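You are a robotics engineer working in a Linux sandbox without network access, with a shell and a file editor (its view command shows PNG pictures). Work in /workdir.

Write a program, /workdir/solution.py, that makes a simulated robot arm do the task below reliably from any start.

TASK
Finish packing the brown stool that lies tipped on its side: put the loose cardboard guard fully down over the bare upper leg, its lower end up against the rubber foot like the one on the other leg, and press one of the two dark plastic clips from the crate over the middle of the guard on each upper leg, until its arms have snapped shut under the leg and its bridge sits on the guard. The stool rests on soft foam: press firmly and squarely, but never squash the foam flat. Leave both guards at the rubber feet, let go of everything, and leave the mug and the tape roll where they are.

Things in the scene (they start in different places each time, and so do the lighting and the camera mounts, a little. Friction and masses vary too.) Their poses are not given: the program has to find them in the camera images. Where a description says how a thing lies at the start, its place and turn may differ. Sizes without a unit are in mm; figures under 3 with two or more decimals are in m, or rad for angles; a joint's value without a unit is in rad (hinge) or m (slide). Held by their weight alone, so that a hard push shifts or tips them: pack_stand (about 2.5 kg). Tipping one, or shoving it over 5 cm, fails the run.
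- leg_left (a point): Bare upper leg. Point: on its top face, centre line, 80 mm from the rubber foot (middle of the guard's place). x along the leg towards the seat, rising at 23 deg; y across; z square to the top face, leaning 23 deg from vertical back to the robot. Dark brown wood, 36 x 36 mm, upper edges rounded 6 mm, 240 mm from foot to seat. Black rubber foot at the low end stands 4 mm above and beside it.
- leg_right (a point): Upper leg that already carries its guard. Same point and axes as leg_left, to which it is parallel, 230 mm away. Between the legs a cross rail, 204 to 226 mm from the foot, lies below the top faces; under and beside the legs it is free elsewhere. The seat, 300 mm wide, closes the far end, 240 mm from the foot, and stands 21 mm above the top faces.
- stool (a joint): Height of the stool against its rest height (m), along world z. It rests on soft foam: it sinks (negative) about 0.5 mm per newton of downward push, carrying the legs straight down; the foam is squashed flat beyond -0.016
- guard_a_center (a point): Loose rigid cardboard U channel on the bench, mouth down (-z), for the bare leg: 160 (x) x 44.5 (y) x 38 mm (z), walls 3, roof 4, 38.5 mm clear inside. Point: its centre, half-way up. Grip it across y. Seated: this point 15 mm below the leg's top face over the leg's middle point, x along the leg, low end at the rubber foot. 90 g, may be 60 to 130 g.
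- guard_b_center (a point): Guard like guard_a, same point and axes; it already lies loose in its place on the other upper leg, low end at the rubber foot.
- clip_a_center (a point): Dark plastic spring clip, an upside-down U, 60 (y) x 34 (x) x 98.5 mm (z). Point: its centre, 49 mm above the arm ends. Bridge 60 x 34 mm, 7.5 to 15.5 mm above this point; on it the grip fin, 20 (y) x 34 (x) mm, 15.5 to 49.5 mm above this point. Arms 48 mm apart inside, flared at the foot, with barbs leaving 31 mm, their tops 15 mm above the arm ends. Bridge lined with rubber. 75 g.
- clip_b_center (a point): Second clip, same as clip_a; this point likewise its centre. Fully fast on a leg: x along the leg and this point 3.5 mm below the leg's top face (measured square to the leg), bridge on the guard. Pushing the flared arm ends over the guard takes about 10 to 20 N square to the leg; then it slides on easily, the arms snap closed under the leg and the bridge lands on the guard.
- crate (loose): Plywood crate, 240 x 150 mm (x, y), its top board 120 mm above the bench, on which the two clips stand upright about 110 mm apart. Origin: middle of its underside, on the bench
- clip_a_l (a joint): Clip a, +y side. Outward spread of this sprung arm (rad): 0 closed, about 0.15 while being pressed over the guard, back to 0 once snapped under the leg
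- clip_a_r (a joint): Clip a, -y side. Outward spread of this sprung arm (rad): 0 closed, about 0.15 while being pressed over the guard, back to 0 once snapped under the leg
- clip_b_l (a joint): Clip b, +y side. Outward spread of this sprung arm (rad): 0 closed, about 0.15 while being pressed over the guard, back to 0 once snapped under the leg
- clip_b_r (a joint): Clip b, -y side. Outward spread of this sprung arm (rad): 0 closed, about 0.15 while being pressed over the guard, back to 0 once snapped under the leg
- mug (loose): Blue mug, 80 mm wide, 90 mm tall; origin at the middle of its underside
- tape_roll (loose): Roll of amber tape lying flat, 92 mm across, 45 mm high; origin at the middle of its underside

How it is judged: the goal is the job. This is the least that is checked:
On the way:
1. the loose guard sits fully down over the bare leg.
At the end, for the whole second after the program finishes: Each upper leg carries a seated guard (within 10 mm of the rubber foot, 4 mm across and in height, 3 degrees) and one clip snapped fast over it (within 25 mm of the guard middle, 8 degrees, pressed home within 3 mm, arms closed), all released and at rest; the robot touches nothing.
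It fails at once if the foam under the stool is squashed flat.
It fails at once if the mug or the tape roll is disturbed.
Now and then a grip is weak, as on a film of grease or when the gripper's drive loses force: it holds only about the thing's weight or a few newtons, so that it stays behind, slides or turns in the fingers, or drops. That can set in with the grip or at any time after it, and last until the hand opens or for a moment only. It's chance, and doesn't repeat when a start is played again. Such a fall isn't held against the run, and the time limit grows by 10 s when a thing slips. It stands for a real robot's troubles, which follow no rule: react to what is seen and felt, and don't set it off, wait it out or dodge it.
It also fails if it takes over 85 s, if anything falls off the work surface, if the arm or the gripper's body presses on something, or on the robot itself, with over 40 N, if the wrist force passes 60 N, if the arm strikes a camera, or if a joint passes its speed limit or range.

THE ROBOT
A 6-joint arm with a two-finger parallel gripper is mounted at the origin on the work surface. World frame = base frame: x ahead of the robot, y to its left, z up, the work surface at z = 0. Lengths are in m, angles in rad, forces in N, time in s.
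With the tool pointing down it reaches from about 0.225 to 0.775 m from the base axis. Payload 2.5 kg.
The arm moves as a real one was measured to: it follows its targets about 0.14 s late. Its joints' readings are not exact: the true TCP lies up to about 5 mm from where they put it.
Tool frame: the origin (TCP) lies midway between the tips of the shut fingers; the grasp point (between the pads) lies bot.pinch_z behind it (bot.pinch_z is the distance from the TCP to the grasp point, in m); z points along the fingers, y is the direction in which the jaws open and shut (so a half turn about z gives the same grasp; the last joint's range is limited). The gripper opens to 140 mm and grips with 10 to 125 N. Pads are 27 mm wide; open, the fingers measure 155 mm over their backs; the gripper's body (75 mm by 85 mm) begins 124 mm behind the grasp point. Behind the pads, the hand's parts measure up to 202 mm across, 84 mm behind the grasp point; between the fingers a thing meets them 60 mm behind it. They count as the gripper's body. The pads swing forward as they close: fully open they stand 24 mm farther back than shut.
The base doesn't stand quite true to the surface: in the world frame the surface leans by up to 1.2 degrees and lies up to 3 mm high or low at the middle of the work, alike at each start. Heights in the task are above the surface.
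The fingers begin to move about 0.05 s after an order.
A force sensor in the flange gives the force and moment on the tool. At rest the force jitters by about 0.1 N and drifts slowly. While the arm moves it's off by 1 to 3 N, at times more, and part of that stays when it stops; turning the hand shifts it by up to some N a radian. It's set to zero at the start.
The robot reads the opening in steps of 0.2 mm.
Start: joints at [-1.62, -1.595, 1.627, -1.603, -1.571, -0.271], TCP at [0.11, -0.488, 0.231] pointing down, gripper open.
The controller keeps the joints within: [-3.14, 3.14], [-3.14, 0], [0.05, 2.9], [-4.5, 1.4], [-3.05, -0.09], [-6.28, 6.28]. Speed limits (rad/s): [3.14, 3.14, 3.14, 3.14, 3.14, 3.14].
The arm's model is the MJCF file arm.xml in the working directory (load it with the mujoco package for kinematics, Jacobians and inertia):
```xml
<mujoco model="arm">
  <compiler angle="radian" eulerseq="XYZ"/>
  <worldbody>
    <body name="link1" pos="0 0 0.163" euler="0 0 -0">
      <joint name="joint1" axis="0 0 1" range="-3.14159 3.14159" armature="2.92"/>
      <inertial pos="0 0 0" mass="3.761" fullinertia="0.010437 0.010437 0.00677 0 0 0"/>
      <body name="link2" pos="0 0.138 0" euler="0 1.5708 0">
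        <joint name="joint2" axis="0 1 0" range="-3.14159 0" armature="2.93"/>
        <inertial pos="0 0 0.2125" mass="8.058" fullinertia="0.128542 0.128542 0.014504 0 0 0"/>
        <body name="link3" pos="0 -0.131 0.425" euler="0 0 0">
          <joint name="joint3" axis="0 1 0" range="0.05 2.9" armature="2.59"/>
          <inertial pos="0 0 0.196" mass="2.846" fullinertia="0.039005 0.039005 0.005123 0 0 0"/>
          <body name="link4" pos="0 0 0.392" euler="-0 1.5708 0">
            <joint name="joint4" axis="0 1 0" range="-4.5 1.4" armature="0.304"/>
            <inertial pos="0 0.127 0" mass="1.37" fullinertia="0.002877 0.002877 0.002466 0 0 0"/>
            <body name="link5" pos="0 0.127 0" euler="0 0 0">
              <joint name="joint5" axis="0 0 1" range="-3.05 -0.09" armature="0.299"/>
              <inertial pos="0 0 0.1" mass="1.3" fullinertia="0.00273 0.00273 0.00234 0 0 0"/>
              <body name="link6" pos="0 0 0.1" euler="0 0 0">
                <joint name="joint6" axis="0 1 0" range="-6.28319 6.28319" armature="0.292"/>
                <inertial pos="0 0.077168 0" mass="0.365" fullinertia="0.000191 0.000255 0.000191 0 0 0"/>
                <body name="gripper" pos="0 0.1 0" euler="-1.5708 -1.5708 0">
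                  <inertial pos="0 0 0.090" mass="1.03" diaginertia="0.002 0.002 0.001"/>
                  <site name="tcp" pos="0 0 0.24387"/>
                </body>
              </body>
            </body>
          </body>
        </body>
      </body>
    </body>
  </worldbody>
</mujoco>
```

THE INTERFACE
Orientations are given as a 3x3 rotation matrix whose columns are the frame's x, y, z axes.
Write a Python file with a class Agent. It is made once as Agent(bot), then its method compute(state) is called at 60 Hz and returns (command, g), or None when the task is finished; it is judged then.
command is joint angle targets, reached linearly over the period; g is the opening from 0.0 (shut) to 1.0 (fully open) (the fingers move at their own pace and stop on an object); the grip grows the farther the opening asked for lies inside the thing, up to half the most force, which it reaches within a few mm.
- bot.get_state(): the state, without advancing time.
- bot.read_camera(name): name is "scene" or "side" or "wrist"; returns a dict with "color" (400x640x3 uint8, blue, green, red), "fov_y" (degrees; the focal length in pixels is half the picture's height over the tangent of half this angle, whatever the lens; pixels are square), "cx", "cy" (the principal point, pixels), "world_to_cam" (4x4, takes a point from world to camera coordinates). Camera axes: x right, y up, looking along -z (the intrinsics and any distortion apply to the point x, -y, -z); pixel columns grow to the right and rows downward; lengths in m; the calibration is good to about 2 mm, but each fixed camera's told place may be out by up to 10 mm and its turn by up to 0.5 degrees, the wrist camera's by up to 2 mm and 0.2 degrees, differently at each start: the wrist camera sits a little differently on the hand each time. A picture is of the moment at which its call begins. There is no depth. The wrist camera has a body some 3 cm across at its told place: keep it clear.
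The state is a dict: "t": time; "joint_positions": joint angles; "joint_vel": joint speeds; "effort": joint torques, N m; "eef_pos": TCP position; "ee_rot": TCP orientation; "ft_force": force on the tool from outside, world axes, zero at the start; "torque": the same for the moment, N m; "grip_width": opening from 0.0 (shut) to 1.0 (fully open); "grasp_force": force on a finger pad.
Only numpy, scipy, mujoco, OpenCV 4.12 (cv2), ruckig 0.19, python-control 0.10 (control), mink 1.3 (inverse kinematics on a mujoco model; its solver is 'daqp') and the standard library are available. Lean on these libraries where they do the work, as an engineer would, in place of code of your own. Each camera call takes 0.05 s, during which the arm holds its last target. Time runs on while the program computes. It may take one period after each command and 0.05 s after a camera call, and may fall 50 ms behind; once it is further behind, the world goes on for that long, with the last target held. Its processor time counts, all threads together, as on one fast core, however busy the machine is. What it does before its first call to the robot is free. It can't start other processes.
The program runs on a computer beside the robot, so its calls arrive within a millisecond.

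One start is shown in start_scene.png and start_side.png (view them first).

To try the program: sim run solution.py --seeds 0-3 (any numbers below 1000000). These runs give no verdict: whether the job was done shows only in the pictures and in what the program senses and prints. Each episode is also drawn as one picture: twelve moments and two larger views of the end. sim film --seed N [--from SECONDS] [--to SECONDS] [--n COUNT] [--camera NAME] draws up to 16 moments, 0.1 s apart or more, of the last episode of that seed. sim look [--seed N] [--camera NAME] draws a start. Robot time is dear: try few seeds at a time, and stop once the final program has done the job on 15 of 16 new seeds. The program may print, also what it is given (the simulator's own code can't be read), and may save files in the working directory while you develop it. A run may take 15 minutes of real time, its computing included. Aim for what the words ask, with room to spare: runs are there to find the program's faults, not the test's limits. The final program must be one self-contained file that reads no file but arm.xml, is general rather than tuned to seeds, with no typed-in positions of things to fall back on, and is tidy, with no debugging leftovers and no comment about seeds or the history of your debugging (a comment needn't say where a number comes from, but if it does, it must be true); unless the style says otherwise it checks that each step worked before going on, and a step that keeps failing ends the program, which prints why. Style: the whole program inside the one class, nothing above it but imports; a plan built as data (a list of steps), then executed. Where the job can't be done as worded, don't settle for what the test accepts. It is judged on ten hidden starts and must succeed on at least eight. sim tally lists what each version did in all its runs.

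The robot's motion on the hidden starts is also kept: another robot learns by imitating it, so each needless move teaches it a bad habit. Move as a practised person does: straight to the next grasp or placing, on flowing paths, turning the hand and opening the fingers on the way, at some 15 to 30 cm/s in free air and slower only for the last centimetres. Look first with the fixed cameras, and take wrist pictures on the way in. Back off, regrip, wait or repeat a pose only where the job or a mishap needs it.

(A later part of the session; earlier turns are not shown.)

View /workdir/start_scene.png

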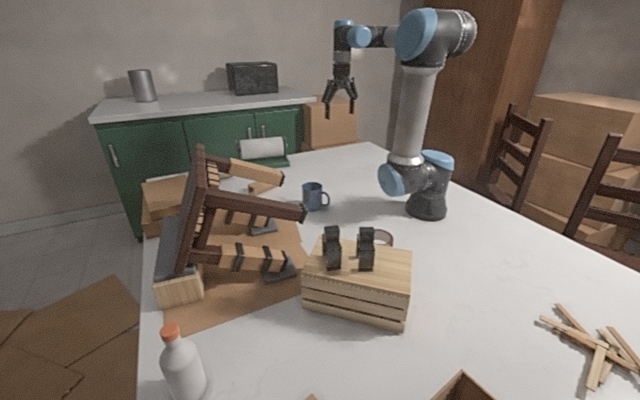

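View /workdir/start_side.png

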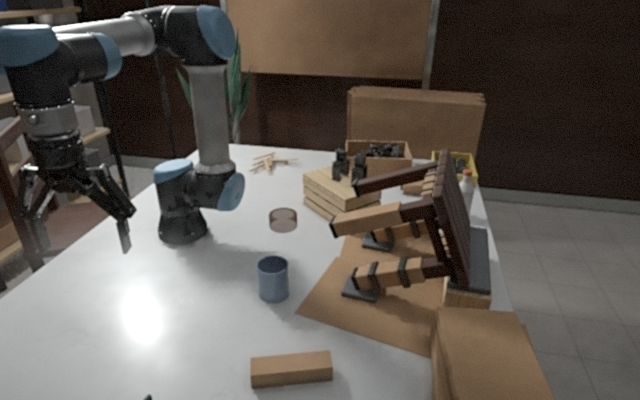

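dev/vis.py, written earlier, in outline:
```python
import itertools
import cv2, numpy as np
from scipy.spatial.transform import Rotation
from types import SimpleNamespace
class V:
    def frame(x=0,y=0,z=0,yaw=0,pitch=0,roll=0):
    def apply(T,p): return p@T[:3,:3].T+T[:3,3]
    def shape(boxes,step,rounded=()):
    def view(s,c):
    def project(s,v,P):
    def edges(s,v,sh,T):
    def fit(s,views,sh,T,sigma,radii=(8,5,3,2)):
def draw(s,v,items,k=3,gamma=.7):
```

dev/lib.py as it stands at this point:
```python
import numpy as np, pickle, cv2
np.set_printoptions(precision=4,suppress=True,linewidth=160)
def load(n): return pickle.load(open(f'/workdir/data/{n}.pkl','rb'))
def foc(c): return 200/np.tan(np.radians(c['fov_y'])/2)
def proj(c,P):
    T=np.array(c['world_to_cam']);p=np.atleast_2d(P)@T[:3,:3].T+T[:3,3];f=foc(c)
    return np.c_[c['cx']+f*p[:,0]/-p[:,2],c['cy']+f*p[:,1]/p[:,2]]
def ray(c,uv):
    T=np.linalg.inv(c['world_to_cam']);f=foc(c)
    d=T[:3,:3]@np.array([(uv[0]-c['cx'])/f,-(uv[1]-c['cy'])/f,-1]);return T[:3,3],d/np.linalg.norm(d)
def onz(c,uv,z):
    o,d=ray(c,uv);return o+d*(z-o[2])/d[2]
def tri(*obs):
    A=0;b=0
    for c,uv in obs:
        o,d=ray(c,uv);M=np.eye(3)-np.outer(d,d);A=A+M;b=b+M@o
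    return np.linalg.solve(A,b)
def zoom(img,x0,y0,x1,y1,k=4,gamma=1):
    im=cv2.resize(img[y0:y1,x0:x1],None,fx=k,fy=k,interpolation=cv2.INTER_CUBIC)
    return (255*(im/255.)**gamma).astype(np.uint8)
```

```bash
cd /workdir/dev; cat > vis2.py <<'E'
from vis import *
class V2(V):
    def __init__(s):
        both=lambda *bs:[b for x0,x1,y0,y1,z0,z1 in bs for b in((x0,x1,y0,y1,z0,z1),(x0,x1,-y1,-y0,z0,z1))]
        s.SB=both((-90,-80,93,137,-40,4),(-80,88,93,137,-188,-146),(-90,-80,93,137,-188,-146))+[(-80,80,-137.25,-92.75,-34,4),(160.5,180,-149,149,-204,20),(124,146,-97,97,-34,-8)]
        s.SR=both((-80,160,97,133,-36,-4),(88,160,97,133,-185,-153),(124,146,103,127,-153,-36))
        s.stool=s.shape(s.SB,6,s.SR)
        s.guard=s.shape([(-80,80,-22.25,22.25,-19,19)],4)
        s.crate=s.shape([(-120,120,-75,75,0,120)],8)
        s.clip=s.shape([(-17,17,-30,30,7.5,15.5),(-16.5,16.5,-9.5,9.5,15.5,49)]+both((-15,15,24,28,-44,7.5),(-15,15,24,32,-49,-44),(-15,15,16,24,-39,-34)),3)
    def prep(s,v):
        gx=cv2.Sobel(v.img,-1,1,0,scale=.25);gy=cv2.Sobel(v.img,-1,0,1,scale=.25)
        one=np.ones((1,3),np.float32)
        xx,yy,xy=(cv2.blur(cv2.transform(a*b,one),(3,3)) for a,b in((gx,gx),(gy,gy),(gx,gy)))
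        v.grain=cv2.merge([(yy-xx)/(xx+yy+.5),-2*xy/(xx+yy+.5)])
        w=2*np.log(v.img[...,2]/v.img[...,0]);b=v.img[::4,::4,0]
        v.warm=(w-np.median(w[::4,::4][b>=np.percentile(b,80)])>.07).astype(np.uint8)
        return v
    def sample(s,im,uv):
        i=(uv+.5).astype(np.int32);return im[np.clip(i[...,1],0,399),np.clip(i[...,0],0,639)]
    def search(s,v,sh,spots,turns,blur,count=60,warm=None,keep=6,apart=.03):
        g=cv2.GaussianBlur(v.grain,(0,0),blur)*v.free[...,None];g[[0,-1]]=0;g[:,[0,-1]]=0
        out=[]
        for T0 in turns:
            R=T0[:3,:3];sp=spots
            if warm is not None:
                sp=sp[s.sample(v.warm,s.project(v,sp[:,None]+warm@R.T)).mean(1)>.8]
                if not len(sp): continue
            T=T0.copy();T[:3,3]=spots.mean(0)
            p,a=s.edges(v,sh,T);k=np.linspace(0,len(p)-1,count).astype(int)
            M=v.T[:3,:3]@R;p=(p[k]@M.T).astype(np.float32);a=(a[k]@M.T).astype(np.float32);c=s.apply(v.T,sp).astype(np.float32)
            z=c[:,2:]+p[:,2];x=(c[:,:1]+p[:,0])/z;y=(c[:,1:2]+p[:,1])/z
            tx=a[:,0]-x*a[:,2];ty=a[:,1]-y*a[:,2]
            r=cv2.remap(g,x*float(v.f)+float(v.c[0]),y*float(v.f)+float(v.c[1]),cv2.INTER_NEAREST)
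            sc=((r[...,0]*(tx*tx-ty*ty)+r[...,1]*2*tx*ty)/(tx*tx+ty*ty+1e-9)).mean(1)
            for _ in range(3):
                i=sc.argmax();T=T0.copy();T[:3,3]=sp[i];out.append((sc[i],T));sc[np.linalg.norm(sp-sp[i],axis=1)<apart]=-1
        out.sort(key=lambda c:-c[0]);return out[:keep]
    def grid(s,x0,x1,y0,y1,z,step):
        x,y=np.meshgrid(np.arange(x0,x1,step),np.arange(y0,y1,step));return np.c_[x.ravel(),y.ravel(),np.full(x.size,z)]
E
cat > t2.py <<'E'
from lib import *; from vis2 import *
import time;cv2.setNumThreads(1)
s=V2();ims=[[],[]];ST=[]
def best(v,sh,c,sig):
    r=[s.fit([v],sh,T,sig,(6,4,2))+(sc,) for sc,T in c];r.sort(key=lambda r:-r[1]);return r
for sd in range(16):
    d=load(f'start{sd}');t0=time.time();vs=[s.prep(s.view(d[n])) for n in('scene','side')];t1=time.time();items=[[],[]]
    print('seed',sd)
    for i,v in enumerate(vs):
        c=s.search(v,s.stool,s.grid(.45,.78,-.2,.2,.22,.01),[s.frame(yaw=a,pitch=.39) for a in np.radians(np.arange(-32,33,4))],3,120,keep=3)
        r=best(v,s.stool,c,[.02]*3+[.02,.02,.1]);T=s.fit([v],s.stool,r[0][0],[.02]*3+[.03]*3,(4,3,2))[0];print('  stool',par(T),[(round(x[1],2),round(float(x[3]),2)) for x in r]);items[i].append((s.stool,T));ST.append(par(T))
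    t2=time.time();R={}
    for name,sh,z,step,da,bl,w in(('crate',s.crate,0,.01,6,3,np.array([(x,y,z) for x in(-.1,0,.1) for y in(-.055,.055) for z in(.02,.1)])),('guard',s.guard,.019,.006,6,1.5,np.array([(x,y,0) for x in(-.065,0,.065) for y in(-.01,.01)]))):
        for i,v in enumerate(vs):
            sp=s.grid(.25,.72,.15,.56,z,step)*[1,1-2*i,1];sp=sp[np.hypot(sp[:,0],sp[:,1])<.78]
            sp=sp[s.sample(v.warm,s.project(v,sp+w.mean(0)))>0]
            c=s.search(v,sh,sp,[s.frame(yaw=a) for a in np.radians(np.arange(-90,90,da))],bl,60,w,keep=5)
            r=best(v,sh,c,[.02,.02,.006,.01,.01,.2]);R[name,i]=r[0]
            print('  ',name,i,par(r[0][0]),[(round(float(x[1]),2),round(float(x[3]),2)) for x in r])
    t3=time.time()
    i=int(R['crate',1][1]+R['guard',0][1]>R['crate',0][1]+R['guard',1][1]);C=R['crate',i][0]
    items[i].append((s.crate,C));items[1-i].append((s.guard,R['guard',1-i][0]))
    sp=s.apply(C,s.grid(-.12,.12,-.075,.075,.169,.004))
    for k in range(2):
        c=s.search(vs[i],s.clip,sp,[s.frame(yaw=a) for a in np.radians(np.arange(-90,90,12))],1.2,100,keep=4)
        r=best(vs[i],s.clip,c,[.02,.02,.002,.01,.01,.3]);T=r[0][0];items[i].append((s.clip,T));sp=sp[np.linalg.norm(sp-T[:3,3],axis=1)>.06]
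        print('   clip',par(T)[:4],par(np.linalg.inv(C)@T)[:4],[(round(float(x[1]),2),round(float(x[3]),2)) for x in r])
    print('  t',np.diff([t0,t1,t2,t3,time.time()]))
    for i,v in enumerate(vs): ims[i].append(cv2.resize(draw(s,v,items[i],2)[200:,260+i*140:960+i*140],None,fx=.7,fy=.7,interpolation=cv2.INTER_AREA))
for i in(0,1): cv2.imwrite(f'../pics/z{i}.png',np.vstack([np.hstack(ims[i][r*4:r*4+4]) for r in range(4)]))
ST=np.array(ST);print(ST[::2].mean(0),ST[1::2].mean(0),ST.std(0))
E
OMP_NUM_THREADS=1 python t2.py
```

View /workdir/pics/z0.png

View /workdir/pics/z1.png

```text
seed 0
  stool [473.91  15.1  232.59  -9.2  -21.88   2.32] [(np.float64(0.64), 0.24), (np.float64(0.63), 0.22), (np.float64(0.39), 0.2)]
  stool [476.86  12.3  221.12  -8.52 -22.48   0.46] [(np.float64(0.65), 0.33), (np.float64(0.61), 0.33), (np.float64(0.59), 0.31)]
   crate 0 [438.34 326.84   2.25 -80.6    0.11   0.03] [(0.63, 0.3), (0.54, 0.32), (0.4, 0.25), (0.35, 0.21), (0.35, 0.21)]
   crate 1 [ 556.76 -208.81    1.21  -15.97    0.05    0.03] [(0.37, 0.17), (0.32, 0.17), (0.31, 0.16), (0.25, 0.16), (0.23, 0.16)]
   guard 0 [466.45 362.26  19.79 -80.    -0.01   0.13] [(0.54, 0.43), (0.46, 0.41), (0.41, 0.42), (0.41, 0.39), (0.4, 0.37)]
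   guard 1 [ 600.95 -258.23   18.9   -61.14    0.      0.01] [(0.58, 0.36), (0.57, 0.44), (0.56, 0.41), (0.44, 0.34), (0.37, 0.33)]
   clip [458.85 391.92 171.36  50.89] [-61.19  30.94 168.98 131.49] [(0.56, 0.38), (0.56, 0.3), (0.43, 0.29), (0.36, 0.31)]
   clip [459.66 240.61 171.18 -36.03] [ 88.22   7.03 169.1   44.58] [(0.61, 0.29), (0.6, 0.3), (0.56, 0.31), (0.36, 0.31)]
  t [0.0137 0.1627 0.1439 0.0789]
seed 1
  stool [624.12  44.39 216.54   7.34 -23.     1.67] [(np.float64(0.64), 0.28), (np.float64(0.62), 0.25), (np.float64(0.52), 0.21)]
  stool [626.01  49.33 208.66   6.96 -22.85  -1.33] [(np.float64(0.65), 0.19), (np.float64(0.64), 0.23), (np.float64(0.61), 0.18)]
   crate 0 [662.32 152.09   0.97 -20.98  -0.05  -0.01] [(0.42, 0.16), (0.42, 0.17), (0.36, 0.22), (0.33, 0.14), (0.3, 0.16)]
   crate 1 [ 557.54 -331.29   -4.89   76.88   -0.11   -0.11] [(0.59, 0.31), (0.43, 0.2), (0.38, 0.19), (0.36, 0.23), (0.29, 0.18)]
   guard 0 [489.83 274.85  18.01  38.76  -0.04   0.04] [(0.64, 0.48), (0.57, 0.51), (0.5, 0.34), (0.46, 0.37), (0.42, 0.36)]
   guard 1 [ 525.94 -399.64   20.08  -13.06    0.02   -0.06] [(0.57, 0.51), (0.52, 0.49), (0.52, 0.49), (0.49, 0.43), (0.36, 0.44)]
   clip [ 547.19 -397.53  163.96   61.15] [-66.54  -5.29 168.97 -15.73] [(0.53, 0.32), (0.52, 0.35), (0.5, 0.31), (0.35, 0.33)]
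   clip [ 492.53 -364.46  163.9    14.58] [-46.73  55.46 168.98 -62.3 ] [(0.53, 0.32), (0.51, 0.28), (0.5, 0.28), (0.35, 0.37)]
  t [0.0092 0.1603 0.1213 0.0767]
seed 2
  stool [615.7   69.79 216.18  -7.94 -22.87   2.24] [(np.float64(0.61), 0.2), (np.float64(0.56), 0.2), (np.float64(0.51), 0.16)]
  stool [625.93  66.54 223.73  -7.16 -23.35   0.56] [(np.float64(0.65), 0.29), (np.float64(0.64), 0.26), (np.float64(0.63), 0.29)]
   crate 0 [504.05 307.89  -3.25  23.06   0.05   0.12] [(0.54, 0.25), (0.46, 0.18), (0.46, 0.23), (0.34, 0.16), (0.29, 0.2)]
   crate 1 [ 672.68 -136.42    0.91  -14.71   -0.03   -0.03] [(0.35, 0.16), (0.33, 0.17), (0.3, 0.17), (0.22, 0.17), (0.2, 0.15)]
   guard 0 [594.79 340.95  19.65 -66.64  -0.    -0.02] [(0.5, 0.34), (0.49, 0.4), (0.46, 0.38), (0.44, 0.27), (0.39, 0.28)]
   guard 1 [ 522.61 -273.54   15.63   -4.35   -0.01   -0.01] [(0.85, 0.49), (0.84, 0.39), (0.79, 0.66), (0.79, 0.53), (0.79, 0.64)]
   clip [438.55 244.67 165.75  17.59] [-85.18 -32.18 169.    -5.46] [(0.59, 0.33), (0.58, 0.3), (0.57, 0.33), (0.57, 0.35)]
   clip [538.81 289.44 165.52  27.85] [ 24.61 -30.25 168.86   4.79] [(0.57, 0.33), (0.57, 0.36), (0.53, 0.28), (0.42, 0.24)]
  t [0.0074 0.1616 0.1321 0.0827]
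seed 3
  stool [534.99 -34.91 226.41   1.28 -22.96   1.34] [(np.float64(0.66), 0.26), (np.float64(0.66), 0.28), (np.float64(0.55), 0.22)]
  stool [533.5  -69.87 228.26   0.98 -22.51   0.78] [(np.float64(0.67), 0.25), (np.float64(0.66), 0.23), (np.float64(0.65), 0.28)]
   crate 0 [495.75 282.97  -3.98  65.52  -0.24   0.2 ] [(0.79, 0.41), (0.79, 0.38), (0.55, 0.3), (0.46, 0.28), (0.38, 0.3)]
   crate 1 [ 596.74 -242.24    1.57   -8.55    0.03    0.05] [(0.31, 0.2), (0.29, 0.17), (0.28, 0.19), (0.26, 0.17), (0.23, 0.18)]
   guard 0 [534.24 373.76  19.38 -24.68   0.01   0.12] [(0.54, 0.49), (0.52, 0.48), (0.51, 0.47), (0.43, 0.46), (0.42, 0.48)]
   guard 1 [ 566.   -346.84   16.38  -29.18   -0.12    0.13] [(0.78, 0.43), (0.78, 0.46), (0.78, 0.56), (0.71, 0.34), (0.26, 0.34)]
   clip [513.49 320.65 165.2  -70.27] [  42.34    0.06  169.01 -135.79] [(0.63, 0.39), (0.41, 0.36), (0.4, 0.35), (0.34, 0.35)]
   clip [550.94 245.41 164.8  -24.88] [-10.62 -65.2  169.05 -90.4 ] [(0.41, 0.38), (0.4, 0.38), (0.36, 0.34), (0.34, 0.37)]
  t [0.0082 0.1648 0.1415 0.0786]
seed 4
  stool [461.86  39.41 235.52  -7.36 -22.14   1.62] [(np.float64(0.61), 0.23), (np.float64(0.53), 0.24), (np.float64(0.5), 0.19)]
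  stool [457.49  -1.58 236.52  -6.42 -21.74   0.28] [(np.float64(0.57), 0.29), (np.float64(0.56), 0.29), (np.float64(0.51), 0.27)]
   crate 0 [649.02 172.04   0.99  -0.59  -0.01   0.03] [(0.41, 0.22), (0.35, 0.16), (0.34, 0.16), (0.34, 0.16), (0.28, 0.17)]
   crate 1 [ 537.36 -297.12   -4.6   -74.4     0.17    0.07] [(0.65, 0.26), (0.64, 0.25), (0.38, 0.22), (0.38, 0.22), (0.31, 0.23)]
   guard 0 [486.99 304.49  17.15  55.84   0.01   0.08] [(0.69, 0.44), (0.69, 0.4), (0.65, 0.33), (0.43, 0.37), (0.38, 0.34)]
   guard 1 [ 558.82 -357.3    20.38   15.58    0.05   -0.04] [(0.75, 0.6), (0.73, 0.58), (0.63, 0.53), (0.59, 0.53), (0.58, 0.51)]
   clip [ 571.83 -370.03  164.1    68.06] [ 79.    13.82 168.91 142.46] [(0.58, 0.39), (0.58, 0.33), (0.57, 0.31), (0.46, 0.3)]
   clip [ 511.13 -290.3   164.42   41.6 ] [-14.12 -23.21 169.01 116.  ] [(0.51, 0.24), (0.49, 0.23), (0.4, 0.25), (0.38, 0.22)]
  t [0.0086 0.1612 0.1243 0.0795]
seed 5
  stool [549.68 -47.84 230.08  -3.48 -22.67   1.43] [(np.float64(0.6), 0.22), (np.float64(0.58), 0.21), (np.float64(0.46), 0.16)]
  stool [538.57 -52.15 224.63  -4.07 -23.55  -0.4 ] [(np.float64(0.59), 0.27), (np.float64(0.58), 0.25), (np.float64(0.54), 0.26)]
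   crate 0 [506.97 318.06   3.94  -4.87  -0.03   0.15] [(0.58, 0.17), (0.58, 0.22), (0.54, 0.2), (0.26, 0.14), (0.25, 0.13)]
   crate 1 [ 642.51 -264.53    0.36  -10.77    0.      0.  ] [(0.42, 0.16), (0.4, 0.18), (0.33, 0.15), (0.32, 0.15), (0.32, 0.15)]
   guard 0 [440.3  205.92  18.37  47.69   0.    -0.07] [(0.7, 0.36), (0.69, 0.3), (0.66, 0.41), (0.61, 0.35), (0.58, 0.34)]
   guard 1 [ 429.79 -439.09   18.81   87.27   -0.03   -0.02] [(0.78, 0.47), (0.78, 0.5), (0.63, 0.35), (0.52, 0.33), (0.51, 0.33)]
   clip [462.07 301.42 172.81 -55.28] [-43.24 -19.95 168.94 -50.41] [(0.68, 0.48), (0.65, 0.42), (0.61, 0.48), (0.59, 0.46)]
   clip [549.71 345.03 173.02 -50.3 ] [ 40.38  30.95 168.98 -45.42] [(0.62, 0.37), (0.61, 0.45), (0.55, 0.36), (0.51, 0.36)]
  t [0.0075 0.1635 0.1472 0.0777]
seed 6
  stool [535.46 -23.12 230.47  -2.09 -22.98   1.71] [(np.float64(0.65), 0.27), (np.float64(0.64), 0.26), (np.float64(0.54), 0.23)]
  stool [528.69 -55.04 235.96  -2.06 -23.11  -0.19] [(np.float64(0.6), 0.26), (np.float64(0.6), 0.28), (np.float64(0.46), 0.23)]
   crate 0 [558.51 286.23   1.   -84.68   0.29   0.23] [(0.71, 0.35), (0.71, 0.23), (0.6, 0.28), (0.4, 0.22), (0.38, 0.22)]
   crate 1 [ 639.08 -236.79    0.86   -9.45   -0.      0.  ] [(0.37, 0.17), (0.34, 0.17), (0.33, 0.17), (0.32, 0.18), (0.27, 0.18)]
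   guard 0 [545.36 383.58  18.43   5.36  -0.    -0.12] [(0.54, 0.35), (0.49, 0.33), (0.49, 0.35), (0.43, 0.37), (0.39, 0.34)]
   guard 1 [ 600.96 -289.     20.13   52.2    -0.01    0.06] [(0.7, 0.34), (0.7, 0.46), (0.69, 0.43), (0.5, 0.29), (0.5, 0.29)]
   clip [596.5  225.85 169.56 -26.41] [ 62.78  32.89 168.75  58.26] [(0.77, 0.4), (0.75, 0.36), (0.58, 0.39), (0.35, 0.38)]
   clip [542.48 350.84 170.19  -4.17] [-66.67  -9.3  168.89  80.51] [(0.57, 0.36), (0.57, 0.29), (0.48, 0.29), (0.26, 0.3)]
  t [0.0082 0.1679 0.1382 0.0803]
seed 7
  stool [539.56 115.06 224.24  -5.38 -22.63   0.54] [(np.float64(0.58), 0.24), (np.float64(0.45), 0.19), (np.float64(0.39), 0.24)]
  stool [535.87  86.6  236.65  -3.97 -22.56  -0.35] [(np.float64(0.58), 0.28), (np.float64(0.57), 0.27), (np.float64(0.51), 0.24)]
   crate 0 [602.21 196.06  -2.93 -30.53  -0.     0.08] [(0.43, 0.17), (0.37, 0.17), (0.36, 0.2), (0.33, 0.15), (0.32, 0.2)]
   crate 1 [ 524.54 -286.94   -3.19   52.53   -0.15    0.26] [(0.69, 0.33), (0.69, 0.31), (0.37, 0.26), (0.36, 0.25), (0.34, 0.22)]
   guard 0 [397.83 309.18  20.17 -37.97   0.09  -0.05] [(0.82, 0.37), (0.82, 0.51), (0.81, 0.4), (0.81, 0.5), (0.59, 0.31)]
   guard 1 [ 539.64 -318.35   18.71   52.55    0.03   -0.07] [(0.7, 0.47), (0.65, 0.4), (0.57, 0.38), (0.57, 0.47), (0.46, 0.39)]
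   clip [ 533.84 -243.13  165.9   -19.59] [ 40.86  20.03 168.9  -72.12] [(0.62, 0.33), (0.6, 0.37), (0.6, 0.37), (0.51, 0.3)]
   clip [ 503.66 -368.73  165.39  -56.46] [ -77.19  -32.42  168.93 -109.  ] [(0.6, 0.37), (0.6, 0.37), (0.51, 0.26), (0.45, 0.26)]
  t [0.008  0.1614 0.1435 0.0858]
seed 8
  stool [594.52 -15.06 228.79   4.37 -22.88   1.36] [(np.float64(0.63), 0.25), (np.float64(0.63), 0.31), (np.float64(0.54), 0.25)]
  stool [588.28 -26.5  213.36   4.64 -22.92  -1.52] [(np.float64(0.61), 0.17), (np.float64(0.61), 0.21), (np.float64(0.58), 0.17)]
   crate 0 [398.54 320.3   -0.98  -1.7   -0.05  -0.04] [(0.59, 0.2), (0.59, 0.27), (0.36, 0.19), (0.35, 0.2), (0.34, 0.19)]
   crate 1 [ 641.79 -224.93    0.58   -3.24   -0.02    0.02] [(0.32, 0.18), (0.3, 0.18), (0.28, 0.17), (0.24, 0.16), (0.22, 0.16)]
   guard 0 [442.94 373.54  18.13  -1.28  -0.01  -0.07] [(0.54, 0.34), (0.54, 0.4), (0.54, 0.35), (0.46, 0.4), (0.42, 0.34)]
   guard 1 [ 530.52 -296.02   17.05   23.26   -0.01    0.09] [(0.74, 0.3), (0.74, 0.3), (0.73, 0.43), (0.73, 0.55), (0.73, 0.49)]
   clip [433.03 298.97 167.99 -26.15] [ 35.27 -20.42 168.92 -24.45] [(0.61, 0.34), (0.6, 0.33), (0.54, 0.33), (0.43, 0.24)]
   clip [312.81 328.39 167.74 -15.57] [-85.77   5.41 168.8  -13.87] [(0.55, 0.26), (0.55, 0.3), (0.39, 0.22), (0.35, 0.23)]
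  t [0.0084 0.1715 0.1381 0.0814]
seed 9
  stool [580.15  56.47 223.8    3.95 -22.99   2.28] [(np.float64(0.61), 0.26), (np.float64(0.55), 0.23), (np.float64(0.38), 0.18)]
  stool [577.61  50.22 224.38   4.24 -22.4    1.37] [(np.float64(0.6), 0.24), (np.float64(0.59), 0.2), (np.float64(0.55), 0.21)]
   crate 0 [411.07 302.78   0.36  83.13  -0.16   0.03] [(0.59, 0.21), (0.58, 0.25), (0.3, 0.2), (0.29, 0.2), (0.25, 0.22)]
   crate 1 [ 677.91 -237.58   -0.88   85.29   -0.05   -0.07] [(0.28, 0.12), (0.27, 0.1), (0.25, 0.11), (0.24, 0.11), (0.19, 0.1)]
   guard 0 [468.14 336.09  19.98  82.98   0.01   0.05] [(0.58, 0.35), (0.58, 0.37), (0.53, 0.33), (0.53, 0.32), (0.52, 0.32)]
   guard 1 [ 384.82 -441.25   16.84  -35.67   -0.02    0.03] [(0.74, 0.39), (0.74, 0.39), (0.74, 0.56), (0.49, 0.36), (0.49, 0.32)]
   clip [413.33 267.49 169.19 -84.71] [ -34.31   -6.37  168.94 -167.84] [(0.64, 0.35), (0.63, 0.37), (0.61, 0.3), (0.6, 0.35)]
   clip [385.61 353.87 169.43  -0.53] [ 48.13  31.48 168.92 -83.66] [(0.61, 0.32), (0.6, 0.35), (0.55, 0.31), (0.4, 0.25)]
  t [0.0077 0.1663 0.1449 0.0811]
seed 10
  stool [622.68 102.6  226.81  -7.2  -23.57   1.98] [(np.float64(0.54), 0.15), (np.float64(0.52), 0.16), (np.float64(0.45), 0.2)]
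  stool [621.18 100.72 232.82  -6.12 -22.95   0.51] [(np.float64(0.6), 0.25), (np.float64(0.6), 0.27), (np.float64(0.35), 0.22)]
   crate 0 [703.3  247.57   1.23  -0.4   -0.01  -0.01] [(0.38, 0.19), (0.33, 0.17), (0.3, 0.15), (0.23, 0.15), (0.22, 0.15)]
   crate 1 [ 483.47 -325.64   -1.77  -49.45    0.1    -0.11] [(0.53, 0.28), (0.52, 0.26), (0.5, 0.2), (0.32, 0.19), (0.25, 0.18)]
   guard 0 [471.49 295.55  18.59   9.3    0.04  -0.01] [(0.61, 0.4), (0.61, 0.41), (0.57, 0.28), (0.45, 0.28), (0.39, 0.25)]
   guard 1 [ 539.37 -374.98   20.41   41.53   -0.04   -0.05] [(0.58, 0.42), (0.52, 0.34), (0.51, 0.29), (0.51, 0.38), (0.41, 0.29)]
   clip [ 484.65 -291.18  167.26  -75.6 ] [-25.72  22.98 169.04 -26.15] [(0.56, 0.39), (0.55, 0.3), (0.5, 0.34), (0.43, 0.31)]
   clip [ 511.71 -389.47  167.24  -73.39] [ 66.56 -20.36 169.1  -23.94] [(0.51, 0.29), (0.5, 0.33), (0.49, 0.23), (0.49, 0.24)]
  t [0.0079 0.1716 0.1283 0.0822]
seed 11
  stool [540.38  88.87 226.53  -8.6  -22.53   1.54] [(np.float64(0.63), 0.23), (np.float64(0.4), 0.17), (np.float64(0.37), 0.17)]
  stool [541.63  71.96 238.1   -7.29 -22.27  -0.02] [(np.float64(0.57), 0.3), (np.float64(0.57), 0.28), (np.float64(0.46), 0.24)]
   crate 0 [685.51 228.28  -0.71  -1.77  -0.01   0.07] [(0.38, 0.16), (0.37, 0.13), (0.36, 0.14), (0.36, 0.16), (0.36, 0.14)]
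   crate 1 [ 532.41 -270.      1.25   79.7    -0.17   -0.11] [(0.57, 0.24), (0.57, 0.25), (0.34, 0.2), (0.27, 0.17), (0.25, 0.18)]
   guard 0 [401.36 277.99  20.25 -34.12   0.04  -0.  ] [(0.66, 0.44), (0.66, 0.36), (0.65, 0.48), (0.65, 0.4), (0.65, 0.3)]
   guard 1 [ 506.35 -327.73   20.93  -10.91    0.01   -0.07] [(0.62, 0.45), (0.51, 0.42), (0.51, 0.42), (0.51, 0.42), (0.38, 0.39)]
   clip [ 458.87 -348.94  169.76   14.98] [-90.33  57.9  168.88 -64.71] [(0.48, 0.27), (0.4, 0.3), (0.4, 0.27), (0.4, 0.39)]
   clip [ 513.84 -221.84  170.19   -5.49] [ 44.55  26.55 168.86 -85.18] [(0.54, 0.22), (0.53, 0.24), (0.47, 0.25), (0.39, 0.23)]
  t [0.008  0.167  0.1369 0.0844]
seed 12
  stool [483.04 -45.11 225.33  -5.67 -23.17   1.28] [(np.float64(0.61), 0.18), (np.float64(0.61), 0.22), (np.float64(0.46), 0.17)]
  stool [470.42 -79.32 236.13  -4.79 -22.92  -0.18] [(np.float64(0.54), 0.28), (np.float64(0.49), 0.26), (np.float64(0.49), 0.24)]
   crate 0 [546.94 148.63   1.53 -89.02  -0.02   0.03] [(0.29, 0.13), (0.28, 0.06), (0.28, 0.08), (0.21, 0.08), (0.2, 0.06)]
   crate 1 [ 511.93 -403.68   -4.74  -32.63    0.13    0.19] [(0.67, 0.26), (0.66, 0.25), (0.35, 0.18), (0.34, 0.18), (0.34, 0.18)]
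   guard 0 [392.69 381.67  21.46 -24.78   0.06   0.01] [(0.64, 0.34), (0.64, 0.41), (0.64, 0.49), (0.46, 0.35), (0.41, 0.32)]
   guard 1 [ 489.69 -452.39   19.4   -32.75    0.01   -0.03] [(0.51, 0.37), (0.5, 0.33), (0.48, 0.36), (0.45, 0.41), (0.45, 0.33)]
   clip [ 566.87 -406.18  164.21   -4.62] [ 47.23  28.08 168.96  28.01] [(0.64, 0.42), (0.62, 0.43), (0.56, 0.33), (0.5, 0.34)]
   clip [ 492.58 -367.89  164.25   69.77] [-35.98  20.27 168.84 102.4 ] [(0.52, 0.3), (0.5, 0.33), (0.43, 0.26), (0.31, 0.26)]
  t [0.0082 0.1647 0.1412 0.0803]
seed 13
  stool [607.8   81.64 226.25  -4.7  -23.37   0.44] [(np.float64(0.53), 0.19), (np.float64(0.44), 0.18), (np.float64(0.41), 0.19)]
  stool [609.65  80.53 223.4   -4.25 -23.32  -0.43] [(np.float64(0.64), 0.28), (np.float64(0.61), 0.27), (np.float64(0.45), 0.22)]
   crate 0 [677.83 225.93   0.54   1.35   0.05  -0.  ] [(0.37, 0.2), (0.31, 0.15), (0.3, 0.23), (0.29, 0.15), (0.26, 0.19)]
   crate 1 [ 524.88 -444.17   -3.02   39.12    0.17    0.12] [(0.58, 0.21), (0.58, 0.22), (0.38, 0.17), (0.31, 0.17), (0.25, 0.16)]
   guard 0 [427.94 261.38  20.57 -27.53   0.06   0.01] [(0.77, 0.44), (0.77, 0.35), (0.77, 0.51), (0.77, 0.5), (0.77, 0.37)]
   guard 1 [ 587.13 -433.28   19.17   38.17    0.01   -0.08] [(0.55, 0.38), (0.54, 0.36), (0.44, 0.31), (0.42, 0.34), (0.27, 0.31)]
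   clip [ 556.92 -385.81  165.65   36.75] [ 61.18  25.42 168.8   -2.37] [(0.58, 0.41), (0.58, 0.37), (0.57, 0.39), (0.57, 0.46)]
   clip [ 472.28 -471.74  166.21   -5.03] [-58.71  12.15 169.04 -44.15] [(0.58, 0.35), (0.57, 0.29), (0.57, 0.46), (0.45, 0.33)]
  t [0.0081 0.1731 0.149  0.0843]
seed 14
  stool [598.37  42.48 223.68   5.8  -22.43   2.16] [(np.float64(0.53), 0.21), (np.float64(0.53), 0.2), (np.float64(0.38), 0.16)]
  stool [589.73   0.89 230.85   4.53 -23.59   1.71] [(np.float64(0.64), 0.26), (np.float64(0.62), 0.28), (np.float64(0.49), 0.22)]
   crate 0 [682.81 211.7    2.07  11.81   0.07   0.02] [(0.33, 0.18), (0.28, 0.18), (0.26, 0.2), (0.25, 0.16), (0.21, 0.18)]
   crate 1 [ 541.95 -428.48   -7.8    44.78    0.11    0.24] [(0.56, 0.29), (0.52, 0.25), (0.36, 0.27), (0.34, 0.24), (0.32, 0.21)]
   guard 0 [439.91 301.38  20.04 -65.32   0.    -0.04] [(0.71, 0.26), (0.7, 0.37), (0.7, 0.42), (0.7, 0.33), (0.33, 0.23)]
   guard 1 [ 548.6  -471.03   19.13   44.4     0.01   -0.05] [(0.54, 0.4), (0.5, 0.35), (0.45, 0.37), (0.43, 0.38), (0.4, 0.39)]
   clip [ 565.34 -369.12  161.15  -87.68] [  58.11   26.37  168.95 -132.46] [(0.64, 0.41), (0.58, 0.49), (0.52, 0.36), (0.49, 0.46)]
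   clip [ 492.7  -480.25  161.25  -67.  ] [ -71.73   -1.34  168.92 -111.78] [(0.53, 0.33), (0.52, 0.38), (0.49, 0.46), (0.43, 0.33)]
  t [0.0076 0.1684 0.1459 0.0839]
seed 15
  stool [556.18 -20.95 217.98  -8.71 -22.47   2.11] [(np.float64(0.58), 0.22), (np.float64(0.56), 0.18), (np.float64(0.42), 0.17)]
  stool [561.02 -17.25 216.79  -8.22 -23.38  -0.03] [(np.float64(0.6), 0.3), (np.float64(0.58), 0.22), (np.float64(0.54), 0.25)]
   crate 0 [654.49 155.38   0.5   -2.78  -0.06  -0.02] [(0.32, 0.13), (0.3, 0.15), (0.25, 0.13), (0.2, 0.11), (0.15, 0.11)]
   crate 1 [ 496.05 -369.7    -6.64  -31.29    0.01    0.17] [(0.6, 0.22), (0.6, 0.29), (0.38, 0.22), (0.36, 0.2), (0.3, 0.19)]
   guard 0 [433.59 273.34  15.7  -34.27  -0.01  -0.01] [(0.69, 0.34), (0.69, 0.46), (0.68, 0.43), (0.28, 0.29), (0.26, 0.27)]
   guard 1 [ 581.55 -418.55   20.95   60.33    0.05   -0.07] [(0.68, 0.43), (0.67, 0.36), (0.58, 0.4), (0.44, 0.41), (0.39, 0.37)]
   clip [ 541.56 -369.47  162.28   34.5 ] [ 38.75  24.32 168.86  65.78] [(0.57, 0.4), (0.56, 0.33), (0.47, 0.33), (0.39, 0.4)]
   clip [ 415.86 -363.35  162.23   23.13] [-71.84 -35.73 168.97  54.42] [(0.58, 0.35), (0.56, 0.34), (0.47, 0.33), (0.39, 0.39)]
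  t [0.0081 0.1665 0.1492 0.0812]
[557.4     29.3012 225.7     -2.9744 -22.7838   1.6263] [555.1525  13.5862 226.96    -2.595  -22.8688   0.0762] [52.017  56.108   7.2309  5.2712  0.4636  1.0437]
```

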